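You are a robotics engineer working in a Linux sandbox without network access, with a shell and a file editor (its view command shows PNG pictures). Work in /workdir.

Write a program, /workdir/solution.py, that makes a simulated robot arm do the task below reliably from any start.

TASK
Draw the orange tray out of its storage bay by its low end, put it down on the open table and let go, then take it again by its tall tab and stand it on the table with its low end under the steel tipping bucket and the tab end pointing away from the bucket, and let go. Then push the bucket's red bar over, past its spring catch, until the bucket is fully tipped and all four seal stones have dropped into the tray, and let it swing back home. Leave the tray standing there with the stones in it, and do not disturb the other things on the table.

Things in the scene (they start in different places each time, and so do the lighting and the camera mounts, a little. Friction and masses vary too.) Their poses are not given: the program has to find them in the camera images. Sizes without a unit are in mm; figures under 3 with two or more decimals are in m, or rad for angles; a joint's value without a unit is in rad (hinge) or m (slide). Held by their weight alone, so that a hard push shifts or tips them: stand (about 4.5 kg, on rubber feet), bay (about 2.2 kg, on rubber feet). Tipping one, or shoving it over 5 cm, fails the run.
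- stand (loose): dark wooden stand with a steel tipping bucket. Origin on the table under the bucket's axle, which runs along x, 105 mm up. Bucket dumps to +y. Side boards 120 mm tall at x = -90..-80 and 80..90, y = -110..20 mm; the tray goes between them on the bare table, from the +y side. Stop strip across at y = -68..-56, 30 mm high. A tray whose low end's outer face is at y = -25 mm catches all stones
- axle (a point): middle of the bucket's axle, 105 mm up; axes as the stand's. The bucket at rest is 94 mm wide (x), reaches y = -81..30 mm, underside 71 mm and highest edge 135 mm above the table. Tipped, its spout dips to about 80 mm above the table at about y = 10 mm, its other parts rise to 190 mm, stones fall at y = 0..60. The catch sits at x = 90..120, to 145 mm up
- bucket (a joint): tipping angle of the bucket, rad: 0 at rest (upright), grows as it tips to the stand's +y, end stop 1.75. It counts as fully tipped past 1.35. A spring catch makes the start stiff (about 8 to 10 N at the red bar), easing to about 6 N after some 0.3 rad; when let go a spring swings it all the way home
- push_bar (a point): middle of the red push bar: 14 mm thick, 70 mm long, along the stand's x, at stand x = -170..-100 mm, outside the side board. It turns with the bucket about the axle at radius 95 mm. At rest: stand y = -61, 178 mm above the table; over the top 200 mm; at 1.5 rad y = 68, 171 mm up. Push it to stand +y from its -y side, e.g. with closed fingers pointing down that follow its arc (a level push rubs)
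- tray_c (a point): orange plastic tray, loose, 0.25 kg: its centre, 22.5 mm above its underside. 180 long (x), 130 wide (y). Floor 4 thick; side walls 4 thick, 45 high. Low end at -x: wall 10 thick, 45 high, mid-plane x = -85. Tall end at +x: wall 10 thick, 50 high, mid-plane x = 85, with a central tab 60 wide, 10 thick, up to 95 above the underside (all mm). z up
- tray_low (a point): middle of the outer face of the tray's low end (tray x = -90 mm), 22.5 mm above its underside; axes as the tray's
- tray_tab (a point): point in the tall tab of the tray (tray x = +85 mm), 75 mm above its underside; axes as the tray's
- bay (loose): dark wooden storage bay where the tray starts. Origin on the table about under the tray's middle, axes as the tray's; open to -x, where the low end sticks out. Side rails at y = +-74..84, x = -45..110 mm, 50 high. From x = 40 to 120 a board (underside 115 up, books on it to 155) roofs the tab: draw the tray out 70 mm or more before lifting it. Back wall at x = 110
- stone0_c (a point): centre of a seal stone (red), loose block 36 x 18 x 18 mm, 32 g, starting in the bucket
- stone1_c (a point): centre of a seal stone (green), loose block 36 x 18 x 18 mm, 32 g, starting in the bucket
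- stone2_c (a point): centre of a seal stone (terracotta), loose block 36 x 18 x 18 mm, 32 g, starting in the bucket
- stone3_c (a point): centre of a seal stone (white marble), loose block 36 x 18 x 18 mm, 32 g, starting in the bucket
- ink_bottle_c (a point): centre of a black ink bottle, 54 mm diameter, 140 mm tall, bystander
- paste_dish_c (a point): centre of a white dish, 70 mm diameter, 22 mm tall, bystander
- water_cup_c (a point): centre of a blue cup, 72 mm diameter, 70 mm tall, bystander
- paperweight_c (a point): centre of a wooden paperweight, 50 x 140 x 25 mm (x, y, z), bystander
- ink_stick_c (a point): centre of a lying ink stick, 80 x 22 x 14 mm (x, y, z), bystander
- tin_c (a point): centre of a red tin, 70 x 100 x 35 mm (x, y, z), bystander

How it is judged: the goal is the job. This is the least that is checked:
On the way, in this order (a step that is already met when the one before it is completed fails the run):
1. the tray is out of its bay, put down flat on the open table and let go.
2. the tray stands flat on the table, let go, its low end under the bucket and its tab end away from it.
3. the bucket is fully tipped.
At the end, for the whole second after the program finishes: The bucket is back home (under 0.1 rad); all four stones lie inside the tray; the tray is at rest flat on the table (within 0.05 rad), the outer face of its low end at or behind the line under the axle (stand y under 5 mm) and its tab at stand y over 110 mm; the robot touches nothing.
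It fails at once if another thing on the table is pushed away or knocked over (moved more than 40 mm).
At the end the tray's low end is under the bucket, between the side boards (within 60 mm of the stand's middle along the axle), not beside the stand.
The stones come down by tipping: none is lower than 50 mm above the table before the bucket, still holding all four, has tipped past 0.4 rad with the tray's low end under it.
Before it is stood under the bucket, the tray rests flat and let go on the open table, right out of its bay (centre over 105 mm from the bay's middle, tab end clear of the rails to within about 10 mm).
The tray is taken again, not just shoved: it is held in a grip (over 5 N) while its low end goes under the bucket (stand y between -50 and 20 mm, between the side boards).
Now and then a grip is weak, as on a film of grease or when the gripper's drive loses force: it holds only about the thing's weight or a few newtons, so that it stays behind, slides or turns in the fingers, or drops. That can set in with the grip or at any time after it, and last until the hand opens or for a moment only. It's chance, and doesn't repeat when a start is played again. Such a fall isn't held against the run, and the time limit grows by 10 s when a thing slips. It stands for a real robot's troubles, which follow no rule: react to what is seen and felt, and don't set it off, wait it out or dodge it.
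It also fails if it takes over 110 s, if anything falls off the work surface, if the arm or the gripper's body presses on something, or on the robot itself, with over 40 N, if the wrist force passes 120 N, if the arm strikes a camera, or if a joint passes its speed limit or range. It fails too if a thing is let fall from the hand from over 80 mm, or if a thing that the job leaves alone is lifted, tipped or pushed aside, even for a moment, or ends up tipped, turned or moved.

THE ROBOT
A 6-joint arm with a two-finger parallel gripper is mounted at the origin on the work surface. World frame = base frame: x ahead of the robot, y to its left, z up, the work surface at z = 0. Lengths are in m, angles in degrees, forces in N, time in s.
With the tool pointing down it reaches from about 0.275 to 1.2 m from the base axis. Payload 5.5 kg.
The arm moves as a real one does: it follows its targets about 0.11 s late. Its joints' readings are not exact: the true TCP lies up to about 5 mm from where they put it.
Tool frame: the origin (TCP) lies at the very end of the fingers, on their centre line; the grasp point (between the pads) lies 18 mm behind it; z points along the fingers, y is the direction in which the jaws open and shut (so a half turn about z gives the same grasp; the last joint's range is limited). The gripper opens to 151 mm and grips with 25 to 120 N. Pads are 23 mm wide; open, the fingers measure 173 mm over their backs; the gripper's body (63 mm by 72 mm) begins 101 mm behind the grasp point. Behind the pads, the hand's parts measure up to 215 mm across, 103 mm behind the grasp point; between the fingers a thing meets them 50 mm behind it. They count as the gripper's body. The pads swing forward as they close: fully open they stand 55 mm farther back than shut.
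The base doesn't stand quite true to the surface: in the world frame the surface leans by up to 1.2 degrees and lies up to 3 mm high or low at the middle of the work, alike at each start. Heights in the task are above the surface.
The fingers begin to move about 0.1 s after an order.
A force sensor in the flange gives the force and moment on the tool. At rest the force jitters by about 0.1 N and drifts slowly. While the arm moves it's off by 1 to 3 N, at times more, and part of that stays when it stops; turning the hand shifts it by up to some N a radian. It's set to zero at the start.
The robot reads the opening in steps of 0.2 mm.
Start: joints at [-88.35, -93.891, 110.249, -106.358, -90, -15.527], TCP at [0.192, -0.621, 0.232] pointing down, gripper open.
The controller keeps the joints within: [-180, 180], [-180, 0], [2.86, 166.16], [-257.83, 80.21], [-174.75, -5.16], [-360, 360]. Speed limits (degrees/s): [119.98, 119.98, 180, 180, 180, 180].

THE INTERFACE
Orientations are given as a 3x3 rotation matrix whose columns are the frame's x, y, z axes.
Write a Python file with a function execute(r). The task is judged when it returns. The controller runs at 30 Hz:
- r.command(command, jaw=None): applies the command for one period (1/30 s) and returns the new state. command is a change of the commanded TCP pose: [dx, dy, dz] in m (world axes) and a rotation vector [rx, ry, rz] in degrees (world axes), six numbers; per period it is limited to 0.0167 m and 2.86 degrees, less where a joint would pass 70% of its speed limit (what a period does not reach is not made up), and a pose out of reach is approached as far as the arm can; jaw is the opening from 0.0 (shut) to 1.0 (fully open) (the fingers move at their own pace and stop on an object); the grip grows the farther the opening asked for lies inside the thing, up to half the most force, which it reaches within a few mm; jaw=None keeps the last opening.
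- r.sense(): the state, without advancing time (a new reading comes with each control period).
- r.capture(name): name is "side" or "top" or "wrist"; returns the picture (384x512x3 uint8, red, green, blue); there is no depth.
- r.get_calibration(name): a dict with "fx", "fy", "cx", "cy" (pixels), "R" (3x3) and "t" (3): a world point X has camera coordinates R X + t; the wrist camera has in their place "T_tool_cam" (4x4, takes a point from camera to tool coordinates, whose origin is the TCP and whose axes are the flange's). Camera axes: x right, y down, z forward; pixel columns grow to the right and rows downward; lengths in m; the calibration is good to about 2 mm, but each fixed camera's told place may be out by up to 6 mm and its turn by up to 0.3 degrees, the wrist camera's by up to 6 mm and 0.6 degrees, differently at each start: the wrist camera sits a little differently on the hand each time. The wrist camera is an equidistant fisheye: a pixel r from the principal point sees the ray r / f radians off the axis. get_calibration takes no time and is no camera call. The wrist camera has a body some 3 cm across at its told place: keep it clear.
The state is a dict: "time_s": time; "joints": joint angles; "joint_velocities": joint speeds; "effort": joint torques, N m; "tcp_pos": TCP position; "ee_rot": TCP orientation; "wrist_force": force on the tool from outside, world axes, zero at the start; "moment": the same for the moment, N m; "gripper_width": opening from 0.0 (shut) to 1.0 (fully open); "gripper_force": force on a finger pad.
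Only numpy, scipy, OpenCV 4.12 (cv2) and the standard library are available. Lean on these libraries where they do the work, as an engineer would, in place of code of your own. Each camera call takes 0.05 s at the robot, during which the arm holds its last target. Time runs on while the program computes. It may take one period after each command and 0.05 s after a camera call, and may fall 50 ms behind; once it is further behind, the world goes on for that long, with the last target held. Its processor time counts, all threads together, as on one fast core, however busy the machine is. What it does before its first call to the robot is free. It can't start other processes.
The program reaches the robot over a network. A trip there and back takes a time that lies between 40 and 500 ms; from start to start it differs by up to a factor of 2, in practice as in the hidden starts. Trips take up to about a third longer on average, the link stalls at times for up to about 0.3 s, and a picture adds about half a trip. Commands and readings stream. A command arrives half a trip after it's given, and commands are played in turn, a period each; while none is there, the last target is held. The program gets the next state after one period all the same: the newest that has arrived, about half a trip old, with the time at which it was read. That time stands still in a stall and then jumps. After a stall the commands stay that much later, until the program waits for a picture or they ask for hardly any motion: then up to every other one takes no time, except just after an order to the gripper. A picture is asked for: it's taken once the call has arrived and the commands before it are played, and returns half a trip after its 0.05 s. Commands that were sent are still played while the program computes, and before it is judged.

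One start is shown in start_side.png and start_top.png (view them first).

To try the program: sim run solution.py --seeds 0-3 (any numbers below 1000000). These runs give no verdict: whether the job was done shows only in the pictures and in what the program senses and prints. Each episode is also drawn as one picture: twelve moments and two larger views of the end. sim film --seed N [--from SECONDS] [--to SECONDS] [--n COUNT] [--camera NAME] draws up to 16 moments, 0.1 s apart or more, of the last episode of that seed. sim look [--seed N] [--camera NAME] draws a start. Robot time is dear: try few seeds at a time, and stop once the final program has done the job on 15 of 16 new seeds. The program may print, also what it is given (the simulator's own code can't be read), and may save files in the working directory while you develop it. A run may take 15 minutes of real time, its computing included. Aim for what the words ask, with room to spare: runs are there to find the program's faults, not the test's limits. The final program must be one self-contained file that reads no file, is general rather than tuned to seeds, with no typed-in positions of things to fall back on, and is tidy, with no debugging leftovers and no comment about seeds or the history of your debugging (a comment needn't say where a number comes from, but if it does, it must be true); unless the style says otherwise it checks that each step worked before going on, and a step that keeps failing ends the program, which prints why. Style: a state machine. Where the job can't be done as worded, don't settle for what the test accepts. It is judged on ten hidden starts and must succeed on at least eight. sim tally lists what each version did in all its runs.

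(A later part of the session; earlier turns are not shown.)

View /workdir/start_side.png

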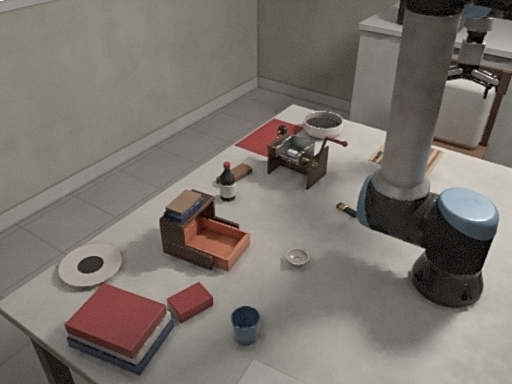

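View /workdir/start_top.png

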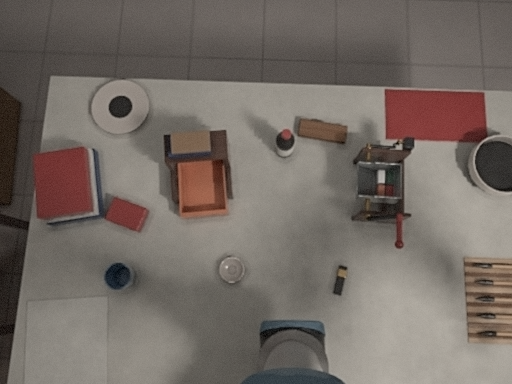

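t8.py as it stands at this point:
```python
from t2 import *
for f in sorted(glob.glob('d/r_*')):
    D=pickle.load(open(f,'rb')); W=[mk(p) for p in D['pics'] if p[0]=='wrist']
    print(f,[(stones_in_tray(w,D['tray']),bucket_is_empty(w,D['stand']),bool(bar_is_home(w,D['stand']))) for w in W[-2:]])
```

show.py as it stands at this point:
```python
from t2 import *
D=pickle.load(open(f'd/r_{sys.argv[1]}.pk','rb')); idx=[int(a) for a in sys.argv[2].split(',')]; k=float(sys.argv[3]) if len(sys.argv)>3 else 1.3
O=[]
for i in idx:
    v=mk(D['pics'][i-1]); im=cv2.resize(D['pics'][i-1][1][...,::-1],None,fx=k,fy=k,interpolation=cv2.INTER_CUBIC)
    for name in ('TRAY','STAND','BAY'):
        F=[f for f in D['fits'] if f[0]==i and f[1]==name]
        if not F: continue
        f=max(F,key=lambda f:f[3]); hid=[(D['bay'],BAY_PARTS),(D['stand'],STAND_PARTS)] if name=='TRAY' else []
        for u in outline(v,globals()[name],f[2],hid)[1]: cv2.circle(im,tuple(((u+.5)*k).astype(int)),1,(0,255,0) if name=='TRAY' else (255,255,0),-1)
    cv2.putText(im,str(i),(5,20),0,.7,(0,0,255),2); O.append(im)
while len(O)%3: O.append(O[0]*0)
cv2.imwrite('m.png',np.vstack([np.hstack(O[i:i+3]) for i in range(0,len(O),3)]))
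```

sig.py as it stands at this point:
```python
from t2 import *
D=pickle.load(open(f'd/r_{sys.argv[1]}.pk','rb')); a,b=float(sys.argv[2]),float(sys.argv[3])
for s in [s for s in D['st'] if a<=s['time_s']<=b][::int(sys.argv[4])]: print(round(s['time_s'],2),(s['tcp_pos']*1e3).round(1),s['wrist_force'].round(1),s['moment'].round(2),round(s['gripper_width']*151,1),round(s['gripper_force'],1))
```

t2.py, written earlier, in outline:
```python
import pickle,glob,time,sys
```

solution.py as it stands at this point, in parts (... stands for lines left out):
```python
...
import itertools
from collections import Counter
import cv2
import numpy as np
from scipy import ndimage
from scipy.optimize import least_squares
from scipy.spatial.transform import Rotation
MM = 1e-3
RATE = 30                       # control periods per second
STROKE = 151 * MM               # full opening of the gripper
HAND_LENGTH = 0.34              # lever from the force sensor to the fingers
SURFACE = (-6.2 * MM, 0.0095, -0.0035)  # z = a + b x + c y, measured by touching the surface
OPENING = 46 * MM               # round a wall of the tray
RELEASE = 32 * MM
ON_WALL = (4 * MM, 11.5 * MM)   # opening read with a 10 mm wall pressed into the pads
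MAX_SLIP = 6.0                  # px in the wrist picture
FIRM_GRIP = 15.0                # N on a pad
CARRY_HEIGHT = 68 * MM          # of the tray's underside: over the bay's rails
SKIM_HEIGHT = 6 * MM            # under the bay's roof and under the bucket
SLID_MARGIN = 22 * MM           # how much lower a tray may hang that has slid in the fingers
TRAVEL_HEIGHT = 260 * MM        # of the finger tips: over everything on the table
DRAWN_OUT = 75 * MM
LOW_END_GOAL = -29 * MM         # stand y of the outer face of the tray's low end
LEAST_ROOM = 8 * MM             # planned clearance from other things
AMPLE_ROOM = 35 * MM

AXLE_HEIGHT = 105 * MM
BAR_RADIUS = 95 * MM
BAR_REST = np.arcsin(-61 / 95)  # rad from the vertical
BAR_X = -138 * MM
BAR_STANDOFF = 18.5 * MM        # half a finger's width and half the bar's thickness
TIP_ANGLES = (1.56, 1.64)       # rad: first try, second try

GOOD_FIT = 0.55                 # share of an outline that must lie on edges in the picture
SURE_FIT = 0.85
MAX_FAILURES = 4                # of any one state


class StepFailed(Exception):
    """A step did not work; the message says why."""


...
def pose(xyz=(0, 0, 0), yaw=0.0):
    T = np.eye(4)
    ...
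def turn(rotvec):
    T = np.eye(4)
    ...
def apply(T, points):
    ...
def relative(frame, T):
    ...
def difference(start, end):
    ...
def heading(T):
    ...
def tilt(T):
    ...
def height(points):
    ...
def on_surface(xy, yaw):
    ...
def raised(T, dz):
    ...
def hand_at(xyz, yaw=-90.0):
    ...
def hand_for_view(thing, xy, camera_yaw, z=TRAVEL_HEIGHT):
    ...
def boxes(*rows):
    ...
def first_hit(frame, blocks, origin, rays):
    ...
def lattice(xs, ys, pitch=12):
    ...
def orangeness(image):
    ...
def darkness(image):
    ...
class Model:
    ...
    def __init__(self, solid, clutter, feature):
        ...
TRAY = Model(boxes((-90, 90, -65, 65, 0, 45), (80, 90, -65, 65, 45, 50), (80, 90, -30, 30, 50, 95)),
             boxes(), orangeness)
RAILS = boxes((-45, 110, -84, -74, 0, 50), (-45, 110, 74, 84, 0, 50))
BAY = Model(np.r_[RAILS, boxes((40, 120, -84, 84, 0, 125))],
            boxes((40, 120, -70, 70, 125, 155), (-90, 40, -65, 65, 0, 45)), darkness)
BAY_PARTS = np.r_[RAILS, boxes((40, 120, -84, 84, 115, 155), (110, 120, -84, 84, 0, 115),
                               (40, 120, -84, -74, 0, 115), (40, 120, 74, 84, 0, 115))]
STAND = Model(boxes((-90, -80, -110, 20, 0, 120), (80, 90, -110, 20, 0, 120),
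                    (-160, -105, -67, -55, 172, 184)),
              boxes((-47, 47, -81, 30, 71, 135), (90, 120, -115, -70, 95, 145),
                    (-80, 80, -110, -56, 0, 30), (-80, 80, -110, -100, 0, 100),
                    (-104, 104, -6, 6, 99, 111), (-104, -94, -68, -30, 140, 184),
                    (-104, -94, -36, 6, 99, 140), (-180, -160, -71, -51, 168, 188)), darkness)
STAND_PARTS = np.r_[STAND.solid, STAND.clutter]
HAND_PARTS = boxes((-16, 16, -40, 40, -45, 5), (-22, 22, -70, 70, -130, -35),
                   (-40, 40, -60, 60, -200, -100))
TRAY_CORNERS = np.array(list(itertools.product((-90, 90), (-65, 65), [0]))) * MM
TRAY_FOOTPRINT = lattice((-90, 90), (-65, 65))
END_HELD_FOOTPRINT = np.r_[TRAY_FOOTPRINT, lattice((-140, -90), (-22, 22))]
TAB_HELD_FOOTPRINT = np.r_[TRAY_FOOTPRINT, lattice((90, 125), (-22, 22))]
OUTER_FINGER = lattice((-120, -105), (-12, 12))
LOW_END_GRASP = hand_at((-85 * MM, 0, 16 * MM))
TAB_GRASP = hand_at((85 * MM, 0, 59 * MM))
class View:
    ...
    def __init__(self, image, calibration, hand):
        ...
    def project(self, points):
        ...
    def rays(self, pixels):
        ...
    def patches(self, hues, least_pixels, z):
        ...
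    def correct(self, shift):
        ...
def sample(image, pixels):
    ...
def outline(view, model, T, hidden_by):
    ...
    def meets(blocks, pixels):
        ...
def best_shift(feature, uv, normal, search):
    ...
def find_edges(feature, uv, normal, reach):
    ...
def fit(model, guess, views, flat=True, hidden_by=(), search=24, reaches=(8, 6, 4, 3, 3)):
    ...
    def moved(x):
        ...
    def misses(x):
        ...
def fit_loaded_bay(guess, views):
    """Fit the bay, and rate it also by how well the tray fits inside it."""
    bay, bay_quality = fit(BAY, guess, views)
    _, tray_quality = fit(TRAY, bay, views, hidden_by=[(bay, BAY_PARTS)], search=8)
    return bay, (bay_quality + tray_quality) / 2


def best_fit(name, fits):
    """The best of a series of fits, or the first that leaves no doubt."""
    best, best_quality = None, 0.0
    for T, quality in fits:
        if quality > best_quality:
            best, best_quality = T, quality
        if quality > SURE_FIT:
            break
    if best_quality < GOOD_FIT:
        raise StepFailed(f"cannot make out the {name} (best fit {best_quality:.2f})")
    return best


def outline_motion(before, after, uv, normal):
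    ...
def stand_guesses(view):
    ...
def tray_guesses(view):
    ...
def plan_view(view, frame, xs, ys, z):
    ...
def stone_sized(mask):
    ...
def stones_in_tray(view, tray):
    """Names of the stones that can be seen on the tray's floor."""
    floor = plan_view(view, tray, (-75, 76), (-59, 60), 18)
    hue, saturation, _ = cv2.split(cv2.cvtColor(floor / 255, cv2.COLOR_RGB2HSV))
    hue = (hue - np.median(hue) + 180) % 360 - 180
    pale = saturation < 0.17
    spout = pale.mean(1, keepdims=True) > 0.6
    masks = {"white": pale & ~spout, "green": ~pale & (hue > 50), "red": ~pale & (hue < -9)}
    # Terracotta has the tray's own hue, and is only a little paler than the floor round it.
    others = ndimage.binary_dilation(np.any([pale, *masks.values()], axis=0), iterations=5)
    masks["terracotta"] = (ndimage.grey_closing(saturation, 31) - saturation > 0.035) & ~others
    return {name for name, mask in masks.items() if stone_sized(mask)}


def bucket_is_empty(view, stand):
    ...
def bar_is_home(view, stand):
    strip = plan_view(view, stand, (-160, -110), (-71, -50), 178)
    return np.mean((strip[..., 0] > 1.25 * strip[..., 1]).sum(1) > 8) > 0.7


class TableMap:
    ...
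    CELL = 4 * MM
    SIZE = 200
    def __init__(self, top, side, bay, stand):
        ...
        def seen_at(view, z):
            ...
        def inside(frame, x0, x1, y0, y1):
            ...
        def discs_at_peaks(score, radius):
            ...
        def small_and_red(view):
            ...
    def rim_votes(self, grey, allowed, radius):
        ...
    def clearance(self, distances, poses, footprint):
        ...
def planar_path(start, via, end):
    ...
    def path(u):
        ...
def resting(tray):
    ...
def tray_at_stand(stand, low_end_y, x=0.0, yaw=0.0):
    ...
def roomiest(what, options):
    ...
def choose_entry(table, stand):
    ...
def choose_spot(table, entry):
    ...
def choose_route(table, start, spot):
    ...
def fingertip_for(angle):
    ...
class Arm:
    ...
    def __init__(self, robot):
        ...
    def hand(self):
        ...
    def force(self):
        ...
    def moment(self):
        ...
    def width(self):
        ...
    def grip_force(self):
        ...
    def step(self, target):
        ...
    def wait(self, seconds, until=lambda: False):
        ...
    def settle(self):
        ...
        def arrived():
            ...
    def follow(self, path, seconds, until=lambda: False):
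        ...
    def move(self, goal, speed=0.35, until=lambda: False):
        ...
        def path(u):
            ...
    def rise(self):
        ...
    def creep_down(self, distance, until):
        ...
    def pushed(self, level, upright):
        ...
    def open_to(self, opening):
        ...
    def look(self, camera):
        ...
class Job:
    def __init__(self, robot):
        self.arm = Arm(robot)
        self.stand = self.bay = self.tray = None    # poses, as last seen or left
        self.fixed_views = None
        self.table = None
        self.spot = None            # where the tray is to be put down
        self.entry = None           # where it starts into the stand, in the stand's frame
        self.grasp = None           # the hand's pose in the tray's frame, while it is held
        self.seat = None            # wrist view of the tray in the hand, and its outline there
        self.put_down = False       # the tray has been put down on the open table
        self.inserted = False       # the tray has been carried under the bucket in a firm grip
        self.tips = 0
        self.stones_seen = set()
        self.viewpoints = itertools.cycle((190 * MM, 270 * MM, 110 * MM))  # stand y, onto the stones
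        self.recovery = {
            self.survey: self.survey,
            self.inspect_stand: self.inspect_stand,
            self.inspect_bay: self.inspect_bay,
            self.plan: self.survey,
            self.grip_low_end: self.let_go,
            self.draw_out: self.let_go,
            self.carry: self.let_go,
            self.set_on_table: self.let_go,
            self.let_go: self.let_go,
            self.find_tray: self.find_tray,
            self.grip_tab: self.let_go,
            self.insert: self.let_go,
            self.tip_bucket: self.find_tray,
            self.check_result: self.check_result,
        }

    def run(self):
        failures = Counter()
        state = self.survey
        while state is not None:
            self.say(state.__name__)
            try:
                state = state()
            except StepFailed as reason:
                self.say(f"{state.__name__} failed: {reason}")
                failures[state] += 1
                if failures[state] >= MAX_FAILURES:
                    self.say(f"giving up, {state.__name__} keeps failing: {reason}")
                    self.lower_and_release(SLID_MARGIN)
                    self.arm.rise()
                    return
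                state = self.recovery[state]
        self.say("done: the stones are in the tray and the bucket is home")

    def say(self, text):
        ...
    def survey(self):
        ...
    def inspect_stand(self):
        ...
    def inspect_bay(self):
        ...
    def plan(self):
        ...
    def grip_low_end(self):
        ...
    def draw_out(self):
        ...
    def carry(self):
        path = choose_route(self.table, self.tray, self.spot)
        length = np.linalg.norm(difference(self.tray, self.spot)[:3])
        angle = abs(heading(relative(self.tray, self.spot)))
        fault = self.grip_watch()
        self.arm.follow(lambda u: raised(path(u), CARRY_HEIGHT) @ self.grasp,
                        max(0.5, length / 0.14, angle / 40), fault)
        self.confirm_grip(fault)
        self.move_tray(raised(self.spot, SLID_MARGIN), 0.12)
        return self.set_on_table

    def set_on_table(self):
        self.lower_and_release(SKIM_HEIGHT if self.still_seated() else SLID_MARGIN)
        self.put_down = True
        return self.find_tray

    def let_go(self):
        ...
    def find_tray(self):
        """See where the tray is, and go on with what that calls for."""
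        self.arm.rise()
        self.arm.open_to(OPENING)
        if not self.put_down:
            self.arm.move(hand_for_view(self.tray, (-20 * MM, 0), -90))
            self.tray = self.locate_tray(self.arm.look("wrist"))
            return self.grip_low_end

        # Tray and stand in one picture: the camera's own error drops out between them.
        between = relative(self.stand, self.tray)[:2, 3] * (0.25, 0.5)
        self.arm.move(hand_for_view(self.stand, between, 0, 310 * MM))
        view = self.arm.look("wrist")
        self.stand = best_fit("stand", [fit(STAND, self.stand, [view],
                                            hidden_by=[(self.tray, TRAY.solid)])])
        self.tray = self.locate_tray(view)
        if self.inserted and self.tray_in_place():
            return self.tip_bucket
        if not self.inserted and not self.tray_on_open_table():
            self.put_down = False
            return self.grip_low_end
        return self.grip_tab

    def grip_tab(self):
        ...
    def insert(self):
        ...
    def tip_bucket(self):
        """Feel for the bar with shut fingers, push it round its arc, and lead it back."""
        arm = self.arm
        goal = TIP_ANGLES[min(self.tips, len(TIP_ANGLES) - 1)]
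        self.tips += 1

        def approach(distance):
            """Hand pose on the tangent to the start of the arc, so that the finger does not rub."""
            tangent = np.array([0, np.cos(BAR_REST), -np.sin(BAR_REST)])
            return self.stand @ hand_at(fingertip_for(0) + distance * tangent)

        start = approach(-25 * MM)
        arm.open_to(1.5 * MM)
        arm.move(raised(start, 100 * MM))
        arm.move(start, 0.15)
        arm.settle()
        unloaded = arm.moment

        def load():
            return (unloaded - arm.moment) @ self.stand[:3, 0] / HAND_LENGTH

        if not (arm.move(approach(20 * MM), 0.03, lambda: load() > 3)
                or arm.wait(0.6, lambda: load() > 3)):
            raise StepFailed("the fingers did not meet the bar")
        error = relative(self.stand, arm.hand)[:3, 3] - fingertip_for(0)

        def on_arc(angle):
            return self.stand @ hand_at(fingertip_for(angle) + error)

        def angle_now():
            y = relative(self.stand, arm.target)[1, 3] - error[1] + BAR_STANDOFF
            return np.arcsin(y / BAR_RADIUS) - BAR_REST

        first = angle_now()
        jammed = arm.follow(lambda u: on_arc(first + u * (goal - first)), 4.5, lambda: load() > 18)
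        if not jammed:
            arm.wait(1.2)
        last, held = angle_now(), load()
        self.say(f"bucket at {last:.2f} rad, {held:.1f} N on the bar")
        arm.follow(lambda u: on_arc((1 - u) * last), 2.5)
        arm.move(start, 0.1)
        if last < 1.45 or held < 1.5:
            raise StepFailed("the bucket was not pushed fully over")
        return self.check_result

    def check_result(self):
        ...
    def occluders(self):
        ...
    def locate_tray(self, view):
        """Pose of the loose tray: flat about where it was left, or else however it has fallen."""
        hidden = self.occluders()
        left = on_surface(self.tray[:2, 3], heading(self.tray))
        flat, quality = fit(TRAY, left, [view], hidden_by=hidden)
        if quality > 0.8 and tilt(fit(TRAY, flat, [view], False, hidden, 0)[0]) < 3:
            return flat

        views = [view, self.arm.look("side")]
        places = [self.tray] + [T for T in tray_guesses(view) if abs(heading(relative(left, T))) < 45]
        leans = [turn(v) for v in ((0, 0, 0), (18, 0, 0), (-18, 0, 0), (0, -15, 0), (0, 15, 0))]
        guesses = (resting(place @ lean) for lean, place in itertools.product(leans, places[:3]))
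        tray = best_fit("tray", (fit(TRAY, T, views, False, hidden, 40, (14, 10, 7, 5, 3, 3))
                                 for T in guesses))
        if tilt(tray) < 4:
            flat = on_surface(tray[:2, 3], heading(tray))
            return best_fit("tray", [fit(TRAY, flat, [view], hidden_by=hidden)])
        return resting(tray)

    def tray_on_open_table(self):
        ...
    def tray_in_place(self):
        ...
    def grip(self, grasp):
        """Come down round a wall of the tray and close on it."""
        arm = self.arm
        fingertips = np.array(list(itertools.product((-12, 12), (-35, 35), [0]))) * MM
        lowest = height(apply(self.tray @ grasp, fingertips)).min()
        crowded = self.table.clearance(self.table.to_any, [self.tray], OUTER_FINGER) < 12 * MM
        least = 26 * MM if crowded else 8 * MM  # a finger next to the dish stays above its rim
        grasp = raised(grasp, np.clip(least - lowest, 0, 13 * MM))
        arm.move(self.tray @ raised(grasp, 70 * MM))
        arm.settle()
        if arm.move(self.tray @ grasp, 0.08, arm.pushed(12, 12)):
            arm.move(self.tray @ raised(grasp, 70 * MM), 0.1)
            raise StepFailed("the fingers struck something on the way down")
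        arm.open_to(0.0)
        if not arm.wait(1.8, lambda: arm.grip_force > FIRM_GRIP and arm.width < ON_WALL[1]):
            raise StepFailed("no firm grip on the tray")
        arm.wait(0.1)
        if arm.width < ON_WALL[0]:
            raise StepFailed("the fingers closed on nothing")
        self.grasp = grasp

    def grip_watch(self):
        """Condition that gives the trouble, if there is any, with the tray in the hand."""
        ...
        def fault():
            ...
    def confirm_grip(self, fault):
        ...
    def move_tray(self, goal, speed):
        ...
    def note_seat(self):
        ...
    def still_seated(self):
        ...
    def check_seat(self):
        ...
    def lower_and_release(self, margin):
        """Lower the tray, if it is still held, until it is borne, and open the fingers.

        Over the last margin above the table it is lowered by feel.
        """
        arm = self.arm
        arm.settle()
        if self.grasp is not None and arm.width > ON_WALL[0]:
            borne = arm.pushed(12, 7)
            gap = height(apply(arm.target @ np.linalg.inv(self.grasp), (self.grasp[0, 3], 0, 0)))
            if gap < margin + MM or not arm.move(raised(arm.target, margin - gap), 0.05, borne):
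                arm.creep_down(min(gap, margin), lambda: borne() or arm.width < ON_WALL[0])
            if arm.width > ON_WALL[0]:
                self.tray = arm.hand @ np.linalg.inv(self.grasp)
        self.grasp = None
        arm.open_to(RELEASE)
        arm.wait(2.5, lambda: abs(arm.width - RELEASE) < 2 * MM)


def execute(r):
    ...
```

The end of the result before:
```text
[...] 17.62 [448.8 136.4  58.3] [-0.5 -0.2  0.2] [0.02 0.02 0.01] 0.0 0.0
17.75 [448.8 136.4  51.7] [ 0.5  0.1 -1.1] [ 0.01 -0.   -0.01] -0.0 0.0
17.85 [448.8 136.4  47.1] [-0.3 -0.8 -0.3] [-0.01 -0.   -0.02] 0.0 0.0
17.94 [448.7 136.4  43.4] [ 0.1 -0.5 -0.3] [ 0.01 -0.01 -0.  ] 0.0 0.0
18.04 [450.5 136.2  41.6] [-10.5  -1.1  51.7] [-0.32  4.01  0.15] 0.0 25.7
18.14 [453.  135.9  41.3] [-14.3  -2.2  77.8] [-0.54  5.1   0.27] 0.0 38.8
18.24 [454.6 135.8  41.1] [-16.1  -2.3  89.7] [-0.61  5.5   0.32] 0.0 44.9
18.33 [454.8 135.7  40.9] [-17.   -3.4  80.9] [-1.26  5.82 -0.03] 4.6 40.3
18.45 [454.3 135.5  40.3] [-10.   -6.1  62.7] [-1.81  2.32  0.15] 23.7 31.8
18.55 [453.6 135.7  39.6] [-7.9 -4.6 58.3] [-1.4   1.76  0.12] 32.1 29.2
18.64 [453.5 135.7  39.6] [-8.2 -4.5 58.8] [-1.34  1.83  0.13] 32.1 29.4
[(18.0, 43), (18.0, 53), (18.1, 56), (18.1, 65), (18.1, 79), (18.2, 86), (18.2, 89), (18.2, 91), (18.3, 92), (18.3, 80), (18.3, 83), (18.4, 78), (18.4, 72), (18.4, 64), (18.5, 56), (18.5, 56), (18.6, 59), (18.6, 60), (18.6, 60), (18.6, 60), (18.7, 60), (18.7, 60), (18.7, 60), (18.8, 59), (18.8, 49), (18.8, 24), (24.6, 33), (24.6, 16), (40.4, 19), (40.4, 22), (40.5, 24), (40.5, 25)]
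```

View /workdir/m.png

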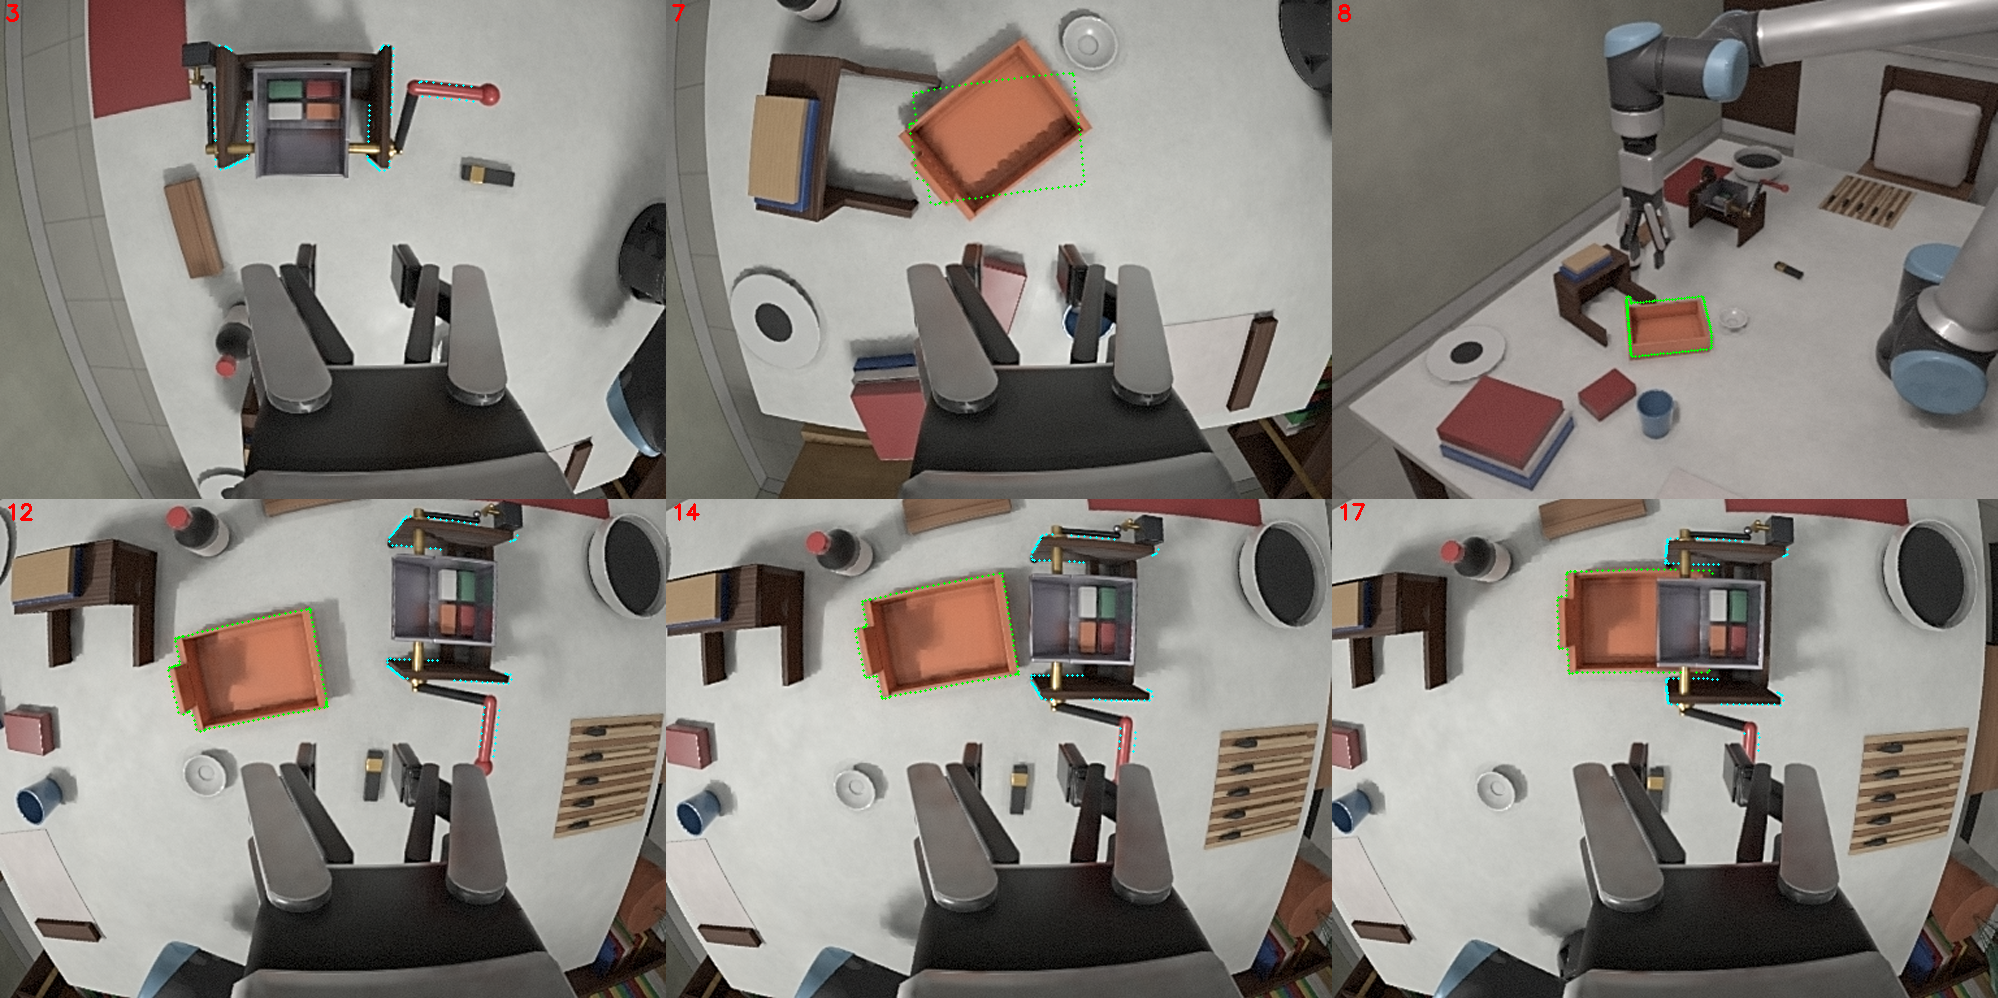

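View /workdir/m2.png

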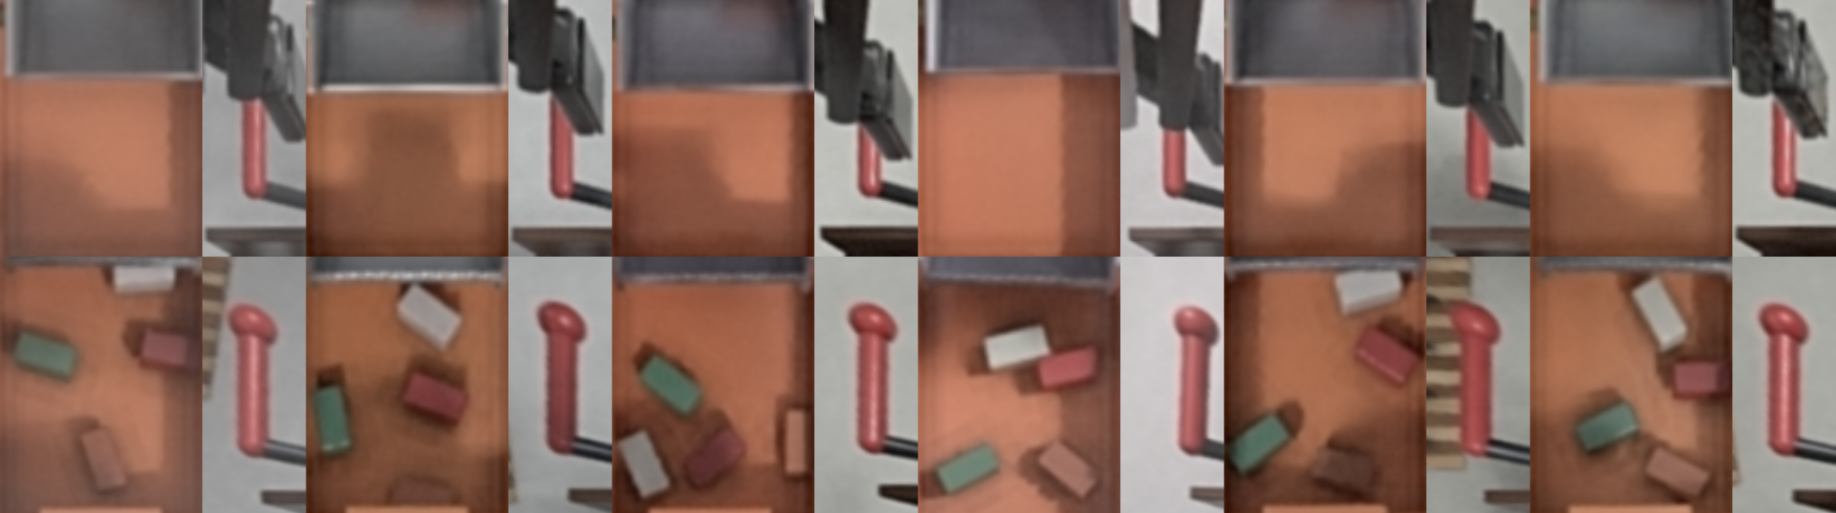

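```bash
cd /workdir; python3 - <<'E'
exec(open('ed.py').read())
between("        arm.settle()\n        if self.grasp is not None","        self.grasp = None\n        arm.open_to",'''        arm.settle()
        bumped = arm.pushed(12, 7)

        def held():
            return self.grasp is not None and arm.width > ON_WALL[0] and arm.grip_force > 0.3

        def done():
            return bumped() or not held()

        if held():
            gap = height(apply(arm.target @ np.linalg.inv(self.grasp), (self.grasp[0, 3], 0, 0)))
            if gap < margin + MM or not arm.move(raised(arm.target, margin - gap), 0.05, done):
                arm.creep_down(min(gap, margin), done)
            self.tray = arm.hand @ np.linalg.inv(self.grasp)
''')
rep("SLID_MARGIN = 22 * MM           # how much lower a tray may hang that has slid in the fingers","HOVER_HEIGHT = 22 * MM          # clear of the table even if the tray has slid in the fingers\nWARY_HEIGHT = 36 * MM           # below this the fingers could meet the wall of a dropped tray")
rep("raised(self.spot, SLID_MARGIN)","raised(self.spot, HOVER_HEIGHT)"); rep("else SLID_MARGIN","else HOVER_HEIGHT"); rep("SLID_MARGIN","WARY_HEIGHT")
rep("length / 0.14, angle / 40","length / 0.11, angle / 35")
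rep('''    pale = saturation < 0.17
    spout = pale.mean(1, keepdims=True) > 0.6
    masks = {"white": pale & ~spout, "green": ~pale & (hue > 50), "red": ~pale & (hue < -9)}''','''    green = floor[..., 1] > 1.08 * floor[..., 0]
    pale = (saturation < 0.17) & ~green
    spout = np.broadcast_to(pale.mean(1, keepdims=True) > 0.55, pale.shape)
    masks = {"white": pale & ~spout, "green": green & ~spout, "red": ~(pale | green) & (hue < -9)}''')
rep("np.any([pale, *masks.values()], axis=0)","np.any([spout, *masks.values()], axis=0)")
rep("(-71, -50), 178","(-77, -44), 178"); rep("1.25 * strip","1.35 * strip")
rep("def best_fit(name, fits):","def best_fit(name, fits, least=0.45):"); rep("best_quality < GOOD_FIT","best_quality < least")
rep("GOOD_FIT = 0.55                 # share of an outline that must lie on edges in the picture\nSURE_FIT = 0.85\n","SURE_FIT = 0.85                 # share of an outline that lies on edges in the picture\n")
rep("for T in guesses))\n","for T in guesses), least=0.65)\n")
rep('''[fit(STAND, self.stand, [view],
                                            hidden_by''','''[fit(STAND, self.stand, [view], search=16,
                                            hidden_by''')
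save()
E
python3 t8.py
mk(){ (cat solution.py wrap.txt inj.txt; echo "PLAN=$1") > dev.py; }; mk "[('carry',30,14,16),('insert',110,30,10.5)]"; sim run dev.py --seeds 6;  mk "[('draw_out',72,12,10.3),('carry',38,14,16)]"; sim run dev.py --seeds 7
```

```text
d/r_107006.pk [({'terracotta'}, False, True), ({'white', 'red', 'terracotta', 'green'}, True, True)]
d/r_127308.pk [(set(), False, False), ({'white', 'red', 'terracotta', 'green'}, True, True)]
d/r_130470.pk [({'terracotta', 'red'}, False, False), ({'white', 'red', 'terracotta', 'green'}, True, True)]
d/r_38291.pk [({'terracotta'}, False, False), ({'white', 'red', 'terracotta', 'green'}, True, True)]
d/r_82311.pk [({'terracotta'}, False, False), ({'white', 'red', 'terracotta', 'green'}, True, True)]
d/r_82857.pk [(set(), False, False), ({'white', 'red', 'terracotta', 'green'}, True, True)]
seed 6: ran (63.47 s, 2.58 s of it while the program computed)
  peaks (forces smoothed over 0.04 s; joint_speed as a share of its limit): {'wrist_N': 14.99, 'joint_speed': 0.53}
  printed:
       0.0 s  survey
       0.5 s  inspect_stand
       4.3 s  inspect_bay
       7.1 s  plan
       7.1 s  grip_low_end
      10.7 s  draw_out
       motion 1.4
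      14.5 s  carry
       INJECT
      16.0 s  carry failed: the tray has slipped in the fingers or out of them
      16.0 s  let_go
      17.2 s  find_tray
      19.9 s  grip_low_end
      24.5 s  draw_out
       motion 1.1
      26.8 s  carry
      28.8 s  set_on_table
       motion 1.0
      31.9 s  find_tray
      34.0 s  grip_tab
      37.7 s  insert
       motion 1.1
       INJECT
      43.0 s  find_tray
      45.2 s  low end at stand x 1 mm, y -33 mm, turned -0.3 deg
      45.2 s  tip_bucket
      56.0 s  bucket at 1.56 rad, 4.3 N on the bar
      58.9 s  check_result
      62.0 s  low end at stand x 4 mm, y -35 mm, turned 0.2 deg
      62.0 s  done: the stones are in the tray and the bucket is home
    tag 52048 2S:0.16 2S:0.71 2S:0.16 2S:0.71 2B:0.43 2T:0.32 2B:0.24 2T:0.61 2B:0.86 2T:0.95 3S:0.83 4B:0.98 4T:1.00 4S:0.56 7T:0.60 8T:0.81 8T:0.81 8T:0.81 8T:0.81 8T:0.81 8T:0.81 8T:0.81 8T:0.81 8T:0.81 8T:0.81 8T:0.81 8T:0.81 8T:0.81 8T:0.81 8T:0.81 12S:0.82 12T:0.99 12T:0.99 15S:0.78 15T:0.92 15T:0.91 16T:0.84
seed 6 drawn, picture: /workdir/pics/film_62_6.png
1 run
seed 7: ran (68.64 s, 1.39 s of it while the program computed)
  peaks (forces smoothed over 0.04 s; joint_speed as a share of its limit): {'wrist_N': 13.8, 'joint_speed': 0.42}
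  printed:
       0.0 s  survey
       0.5 s  inspect_stand
       4.3 s  inspect_bay
       7.0 s  plan
       7.0 s  grip_low_end
      10.6 s  draw_out
       INJECT
      13.7 s  draw_out failed: the grip has gone weak
      13.7 s  let_go
      14.3 s  find_tray
      16.2 s  grip_low_end
      19.5 s  draw_out
       motion 1.8
      21.5 s  carry
       INJECT
      23.0 s  carry failed: the grip has gone weak
      23.0 s  let_go
      23.9 s  find_tray
      25.9 s  grip_low_end
      29.2 s  draw_out
       motion 1.4
      31.2 s  carry
      32.7 s  set_on_table
       motion 1.7
      35.6 s  find_tray
      37.7 s  grip_tab
      41.3 s  insert
       motion 1.4
      48.4 s  find_tray
      50.6 s  low end at stand x 3 mm, y -31 mm, turned 0.4 deg
      50.6 s  tip_bucket
      61.2 s  bucket at 1.56 rad, 4.2 N on the bar
      64.1 s  check_result
      67.2 s  low end at stand x 5 mm, y -32 mm, turned 0.6 deg
      67.2 s  done: the stones are in the tray and the bucket is home
    tag 31653 2S:0.13 2S:0.78 2S:0.11 2S:0.78 2S:0.11 2S:0.78 2B:0.92 2T:0.81 3S:0.88 4B:0.99 4T:0.87 4S:0.65 6T:0.90 6T:0.90 9T:0.98 9T:0.99 13S:0.78 13T:0.97 13T:1.00 16S:0.94 16T:0.88 16T:0.87 17T:0.85
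seed 7 drawn, picture: /workdir/pics/film_63_7.png
1 run
```

```bash
cd /workdir; python3 show.py 52048 7,8,9,10,15,16; python3 sig.py 52048 40.5 43.2 4; sim film --seed 6 --from 15.3 --to 27 --n 16 --camera side
```

View /workdir/m.png

```text
40.53 [619.2 -16.3  64.5] [-6.2 -0.9 -2.5] [ 0.17  0.2  -0.16] 7.7 59.6
40.66 [619.2 -16.3  64.5] [-6.2 -0.8 -2.3] [ 0.16  0.18 -0.15] 7.7 59.6
40.75 [619.2 -16.4  64.5] [-6.3 -0.6 -2.7] [ 0.19  0.18 -0.14] 7.7 59.6
40.93 [619.2 -18.1  64.5] [-6.2 -1.3 -2.6] [ 0.09  0.18 -0.15] 7.7 59.6
41.06 [619.1 -19.7  64.5] [-5.9 -0.7 -2.8] [ 0.25  0.17 -0.13] 7.7 59.6
41.19 [618.8 -24.1  64.5] [-5.6 -0.4 -2.6] [ 0.21  0.16 -0.13] 7.7 59.6
41.33 [618.5 -30.9  64.6] [-5.7 -0.3 -2.8] [ 0.2   0.16 -0.13] 7.7 59.6
41.46 [618.1 -38.2  64.6] [-5.6 -0.7 -2.4] [ 0.19  0.16 -0.14] 7.7 59.6
41.6 [617.6 -47.5  64.6] [-5.8 -0.6 -2.7] [ 0.17  0.16 -0.15] 7.7 59.6
41.73 [617.1 -56.8  64.6] [-5.6 -0.6 -2.1] [ 0.17  0.17 -0.13] 7.7 59.6
41.84 [616.7 -64.3  64.7] [-5.4 -0.8 -2.6] [ 0.16  0.17 -0.13] 7.7 59.6
41.99 [616.2 -74.1  64.7] [-6.1 -1.6 -3.2] [ 0.14  0.18 -0.13] 7.7 59.6
42.13 [615.7 -82.2  64.7] [-6.3 -1.2 -2.3] [ 0.12  0.2  -0.16] 7.7 59.6
42.27 [615.4 -88.3  64.7] [-5.9 -1.  -2.6] [ 0.12  0.17 -0.13] 7.7 59.6
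42.39 [615.3 -92.4  64.9] [-5.7 -0.8  0.1] [ 0.06  0.19 -0.14] 10.4 0.1
42.53 [615.2 -94.8  64.9] [-5.8 -0.9 -0.7] [ 0.1   0.18 -0.13] 10.4 0.2
42.67 [615.2 -95.3  64.9] [-5.5 -0.6 -0.4] [ 0.12  0.17 -0.13] 10.4 0.2
42.8 [615.2 -95.3  64.9] [-5.5 -0.6 -0.3] [ 0.11  0.16 -0.13] 10.4 0.2
42.92 [615.2 -95.3  65. ] [-5.7 -1.  -0. ] [-0.02  0.17 -0.12] 27.4 0.0
43.07 [615.2 -95.3  65. ] [-5.6 -1.1 -0.1] [-0.03  0.18 -0.12] 32.1 0.0
43.2 [615.2 -95.3  65. ] [-5.6 -1.  -0.2] [-0.03  0.17 -0.11] 32.1 0.0
picture: /workdir/pics/part_1_6.png
```

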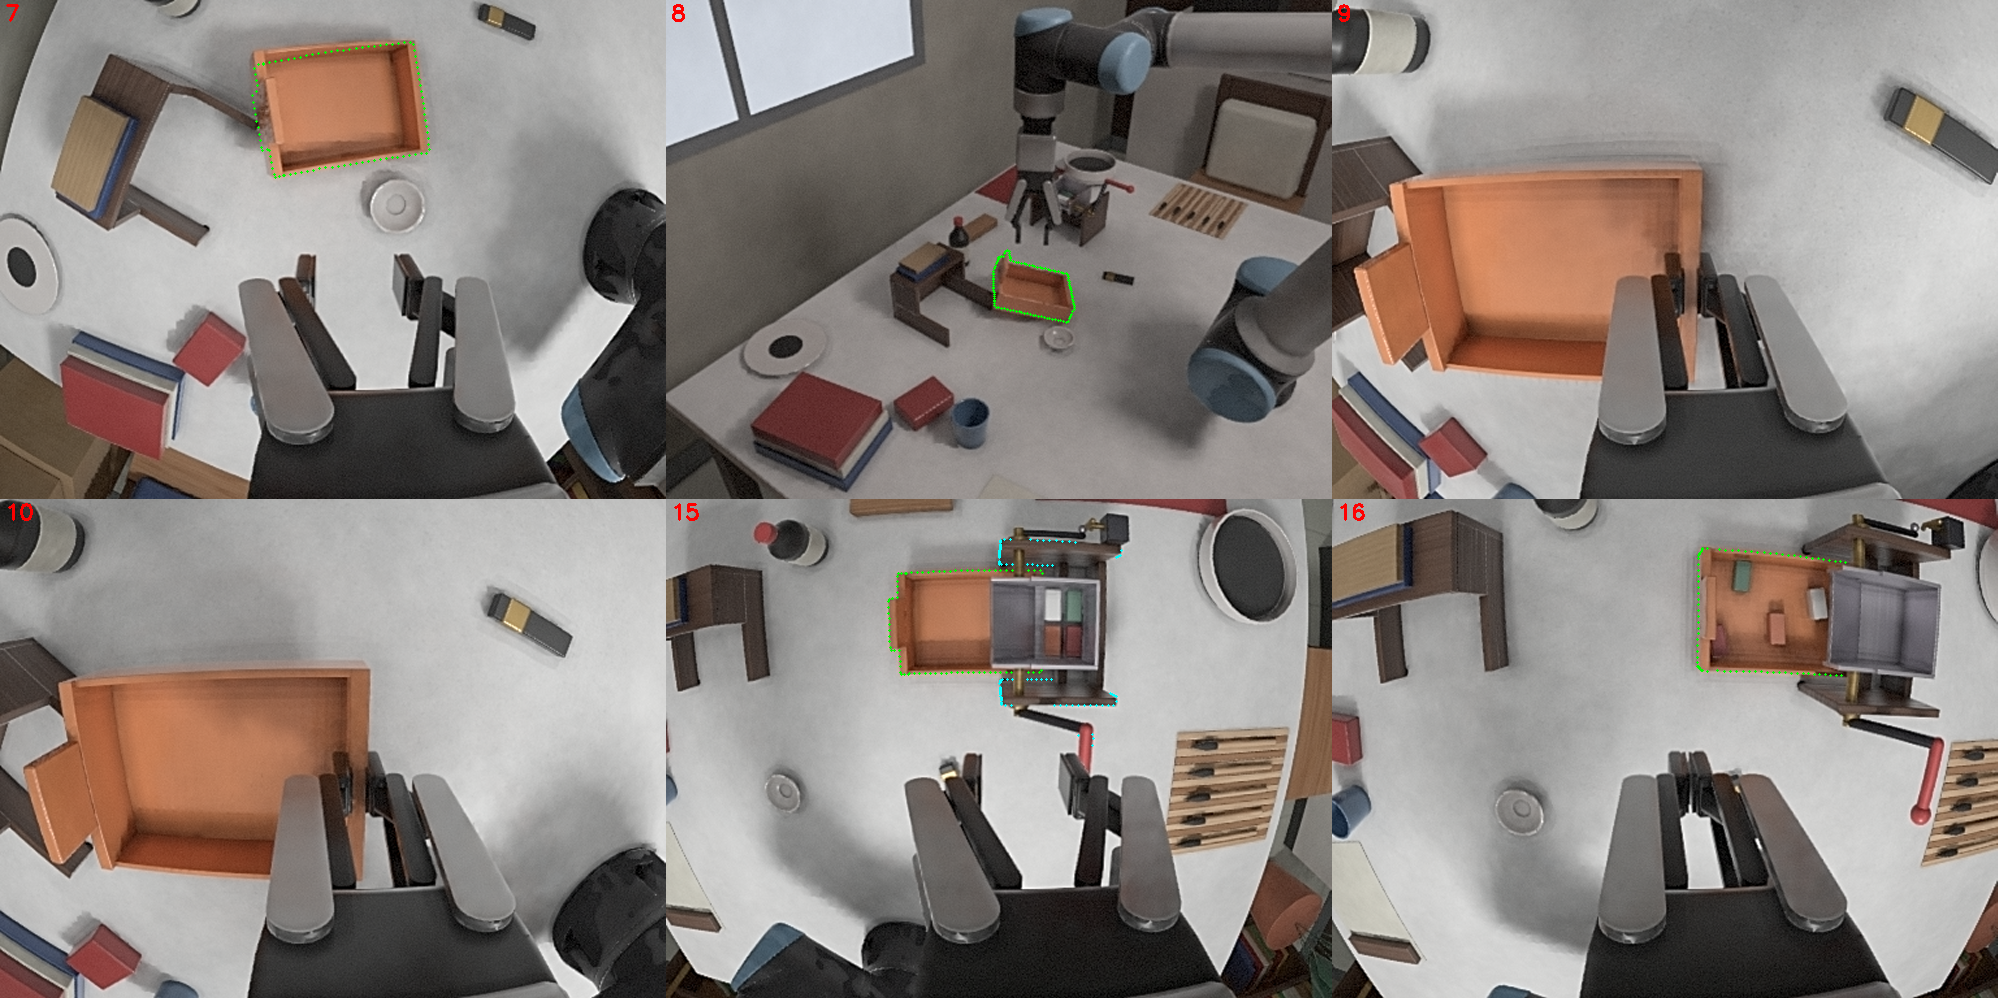

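```bash
cd /workdir; python3 - <<'E'
exec(open('ed.py').read())
between("        places = [self.tray] +","        if tilt(tray) < 4",'''        sighted = sorted(itertools.islice(tray_guesses(view), 4),
                         key=lambda T: abs(heading(relative(left, T))))[:3]
        places = [*sighted[:1], self.tray, *sighted[1:]]
        self.tray = places[0]  # should no fit be good, the next look is aimed here
        leans = [turn(v) for v in ((0, 0, 0), (18, 0, 0), (-18, 0, 0), (0, -15, 0), (0, 15, 0))]
        guesses = (resting(place @ lean) for place, lean in itertools.product(places, leans))
        tray = best_fit("tray", (fit(TRAY, T, views, False, hidden, 40, (14, 10, 7, 5, 3, 3))
                                 for T in guesses), least=0.65)
''')
save()
E
cat > t9.py <<'E'
from t2 import *
O=[]
for f in sorted(glob.glob('d/r_*')):
    D=pickle.load(open(f,'rb')); W=[mk(p) for p in D['pics'] if p[0]=='wrist']; C=[]
    for w in W[-2:]:
        fl=plan_view(w,D['tray'],(-75,76),(-59,60),18); s=cv2.cvtColor(fl/255,cv2.COLOR_RGB2HSV)[...,1]
        C+=[fl[...,::-1],np.dstack([np.clip((ndimage.grey_closing(s,31)-s)*2500,0,255)]*3)]
    O.append(np.vstack(C))
cv2.imwrite('m2.png',cv2.resize(np.hstack(O).astype(np.uint8),None,fx=1.7,fy=1.7))
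E
python3 t9.py
cat > ang.txt <<'E'

_say2=Job.say
def say2(j,t):
    _say2(j,t)
    if t.startswith('bucket at'):
        for cam in ('side','wrist'):
            v=j.arm.look(cam); A=np.arange(1.0,1.9,.01)
            P=np.array([[(x,BAR_RADIUS*np.sin(BAR_REST+a),AXLE_HEIGHT+BAR_RADIUS*np.cos(BAR_REST+a)) for x in (-.168,-.163,-.158,-.115,-.11,-.105)] for a in A])
            sc=sample(v.features[orangeness],v.project(apply(j.stand,P))).mean(1); w=np.clip(sc-.5*sc.max(),0,None); print('   camera angle',cam,round(float((A*w).sum()/w.sum()),2),round(float(sc.max()),2))
Job.say=say2
E
mk(){ (cat solution.py wrap.txt inj.txt ang.txt; echo "PLAN=$1") > dev.py; }; mk "[('carry',24,14,16),('insert',95,40,10.3)]"; sim run dev.py --seeds 8,9
```

View /workdir/m2.png

```text
seed 8: ran (71.57 s, 1.12 s of it while the program computed)
  peaks (forces smoothed over 0.04 s; joint_speed as a share of its limit): {'wrist_N': 11.43, 'joint_speed': 0.53}
  printed:
       0.0 s  survey
       0.4 s  inspect_stand
       3.9 s  inspect_bay
       6.5 s  plan
       6.5 s  grip_low_end
      10.1 s  draw_out
       motion 0.8
      13.8 s  carry
       INJECT
      14.8 s  carry failed: the grip has gone weak
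      14.8 s  let_go
      15.7 s  find_tray
      18.0 s  grip_low_end
      21.3 s  draw_out
       motion 2.7
      23.4 s  carry
      25.8 s  set_on_table
       motion 2.1
      28.6 s  find_tray
      30.6 s  grip_tab
      34.2 s  insert
       motion 1.7
       INJECT
      38.1 s  insert failed: the grip has gone weak
      38.1 s  let_go
      38.8 s  find_tray
      40.9 s  grip_tab
      44.3 s  insert
       motion 0.5
      50.5 s  find_tray
      52.6 s  low end at stand x -0 mm, y -32 mm, turned -0.2 deg
      52.6 s  tip_bucket
      63.4 s  bucket at 1.56 rad, 4.0 N on the bar
       camera angle side 1.51 0.46
       camera angle wrist 1.85 0.0
      67.0 s  check_result
      70.1 s  low end at stand x 1 mm, y -33 mm, turned -0.1 deg
      70.1 s  done: the stones are in the tray and the bucket is home
    tag 117338 2S:0.90 2B:0.98 2T:0.90 3S:0.86 4B:0.92 4T:0.98 4S:0.86 7T:0.37 8T:0.98 12S:0.81 12T:0.99 12T:1.00 15S:0.89 15T:0.91 15T:0.92 18S:0.92 18T:0.88 18T:0.89 21T:0.81
seed 9: ran (72.77 s, 1.13 s of it while the program computed)
  peaks (forces smoothed over 0.04 s; joint_speed as a share of its limit): {'wrist_N': 17.61, 'joint_speed': 0.39}
  printed:
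       0.0 s  survey
       0.4 s  inspect_stand
       3.8 s  inspect_bay
       6.7 s  plan
       6.7 s  grip_low_end
      10.2 s  draw_out
       motion 4.4
      13.9 s  carry
       INJECT
      15.0 s  carry failed: the grip has gone weak
      15.0 s  let_go
      15.8 s  find_tray
      18.1 s  grip_low_end
      21.6 s  draw_out
       motion 1.9
      23.6 s  carry
      26.5 s  set_on_table
       motion 2.6
      29.3 s  find_tray
      31.4 s  grip_tab
      35.1 s  insert
       motion 1.2
       INJECT
      39.0 s  insert failed: the grip has gone weak
      39.0 s  let_go
      39.7 s  find_tray
      41.9 s  grip_tab
      45.3 s  insert
       motion 0.7
      51.5 s  find_tray
      53.6 s  low end at stand x 1 mm, y -34 mm, turned 0.2 deg
      53.6 s  tip_bucket
      64.5 s  bucket at 1.56 rad, 4.1 N on the bar
       camera angle side 1.75 0.41
       camera angle wrist 1.41 0.01
      68.3 s  check_result
      71.3 s  low end at stand x -1 mm, y -34 mm, turned -0.5 deg
      71.3 s  done: the stones are in the tray and the bucket is home
    tag 102798 2S:0.87 2B:0.92 2T:0.95 3S:0.94 4B:0.95 4T:0.99 4S:0.85 7T:0.21 8T:0.93 8T:0.97 12S:0.96 12T:0.99 12T:0.98 15S:0.90 15T:0.95 15T:0.96 18S:0.94 18T:0.95 18T:0.96 21T:0.91
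seed 8 drawn, picture: /workdir/pics/film_65_8.png
seed 9 drawn, picture: /workdir/pics/film_65_9.png
2 run
```

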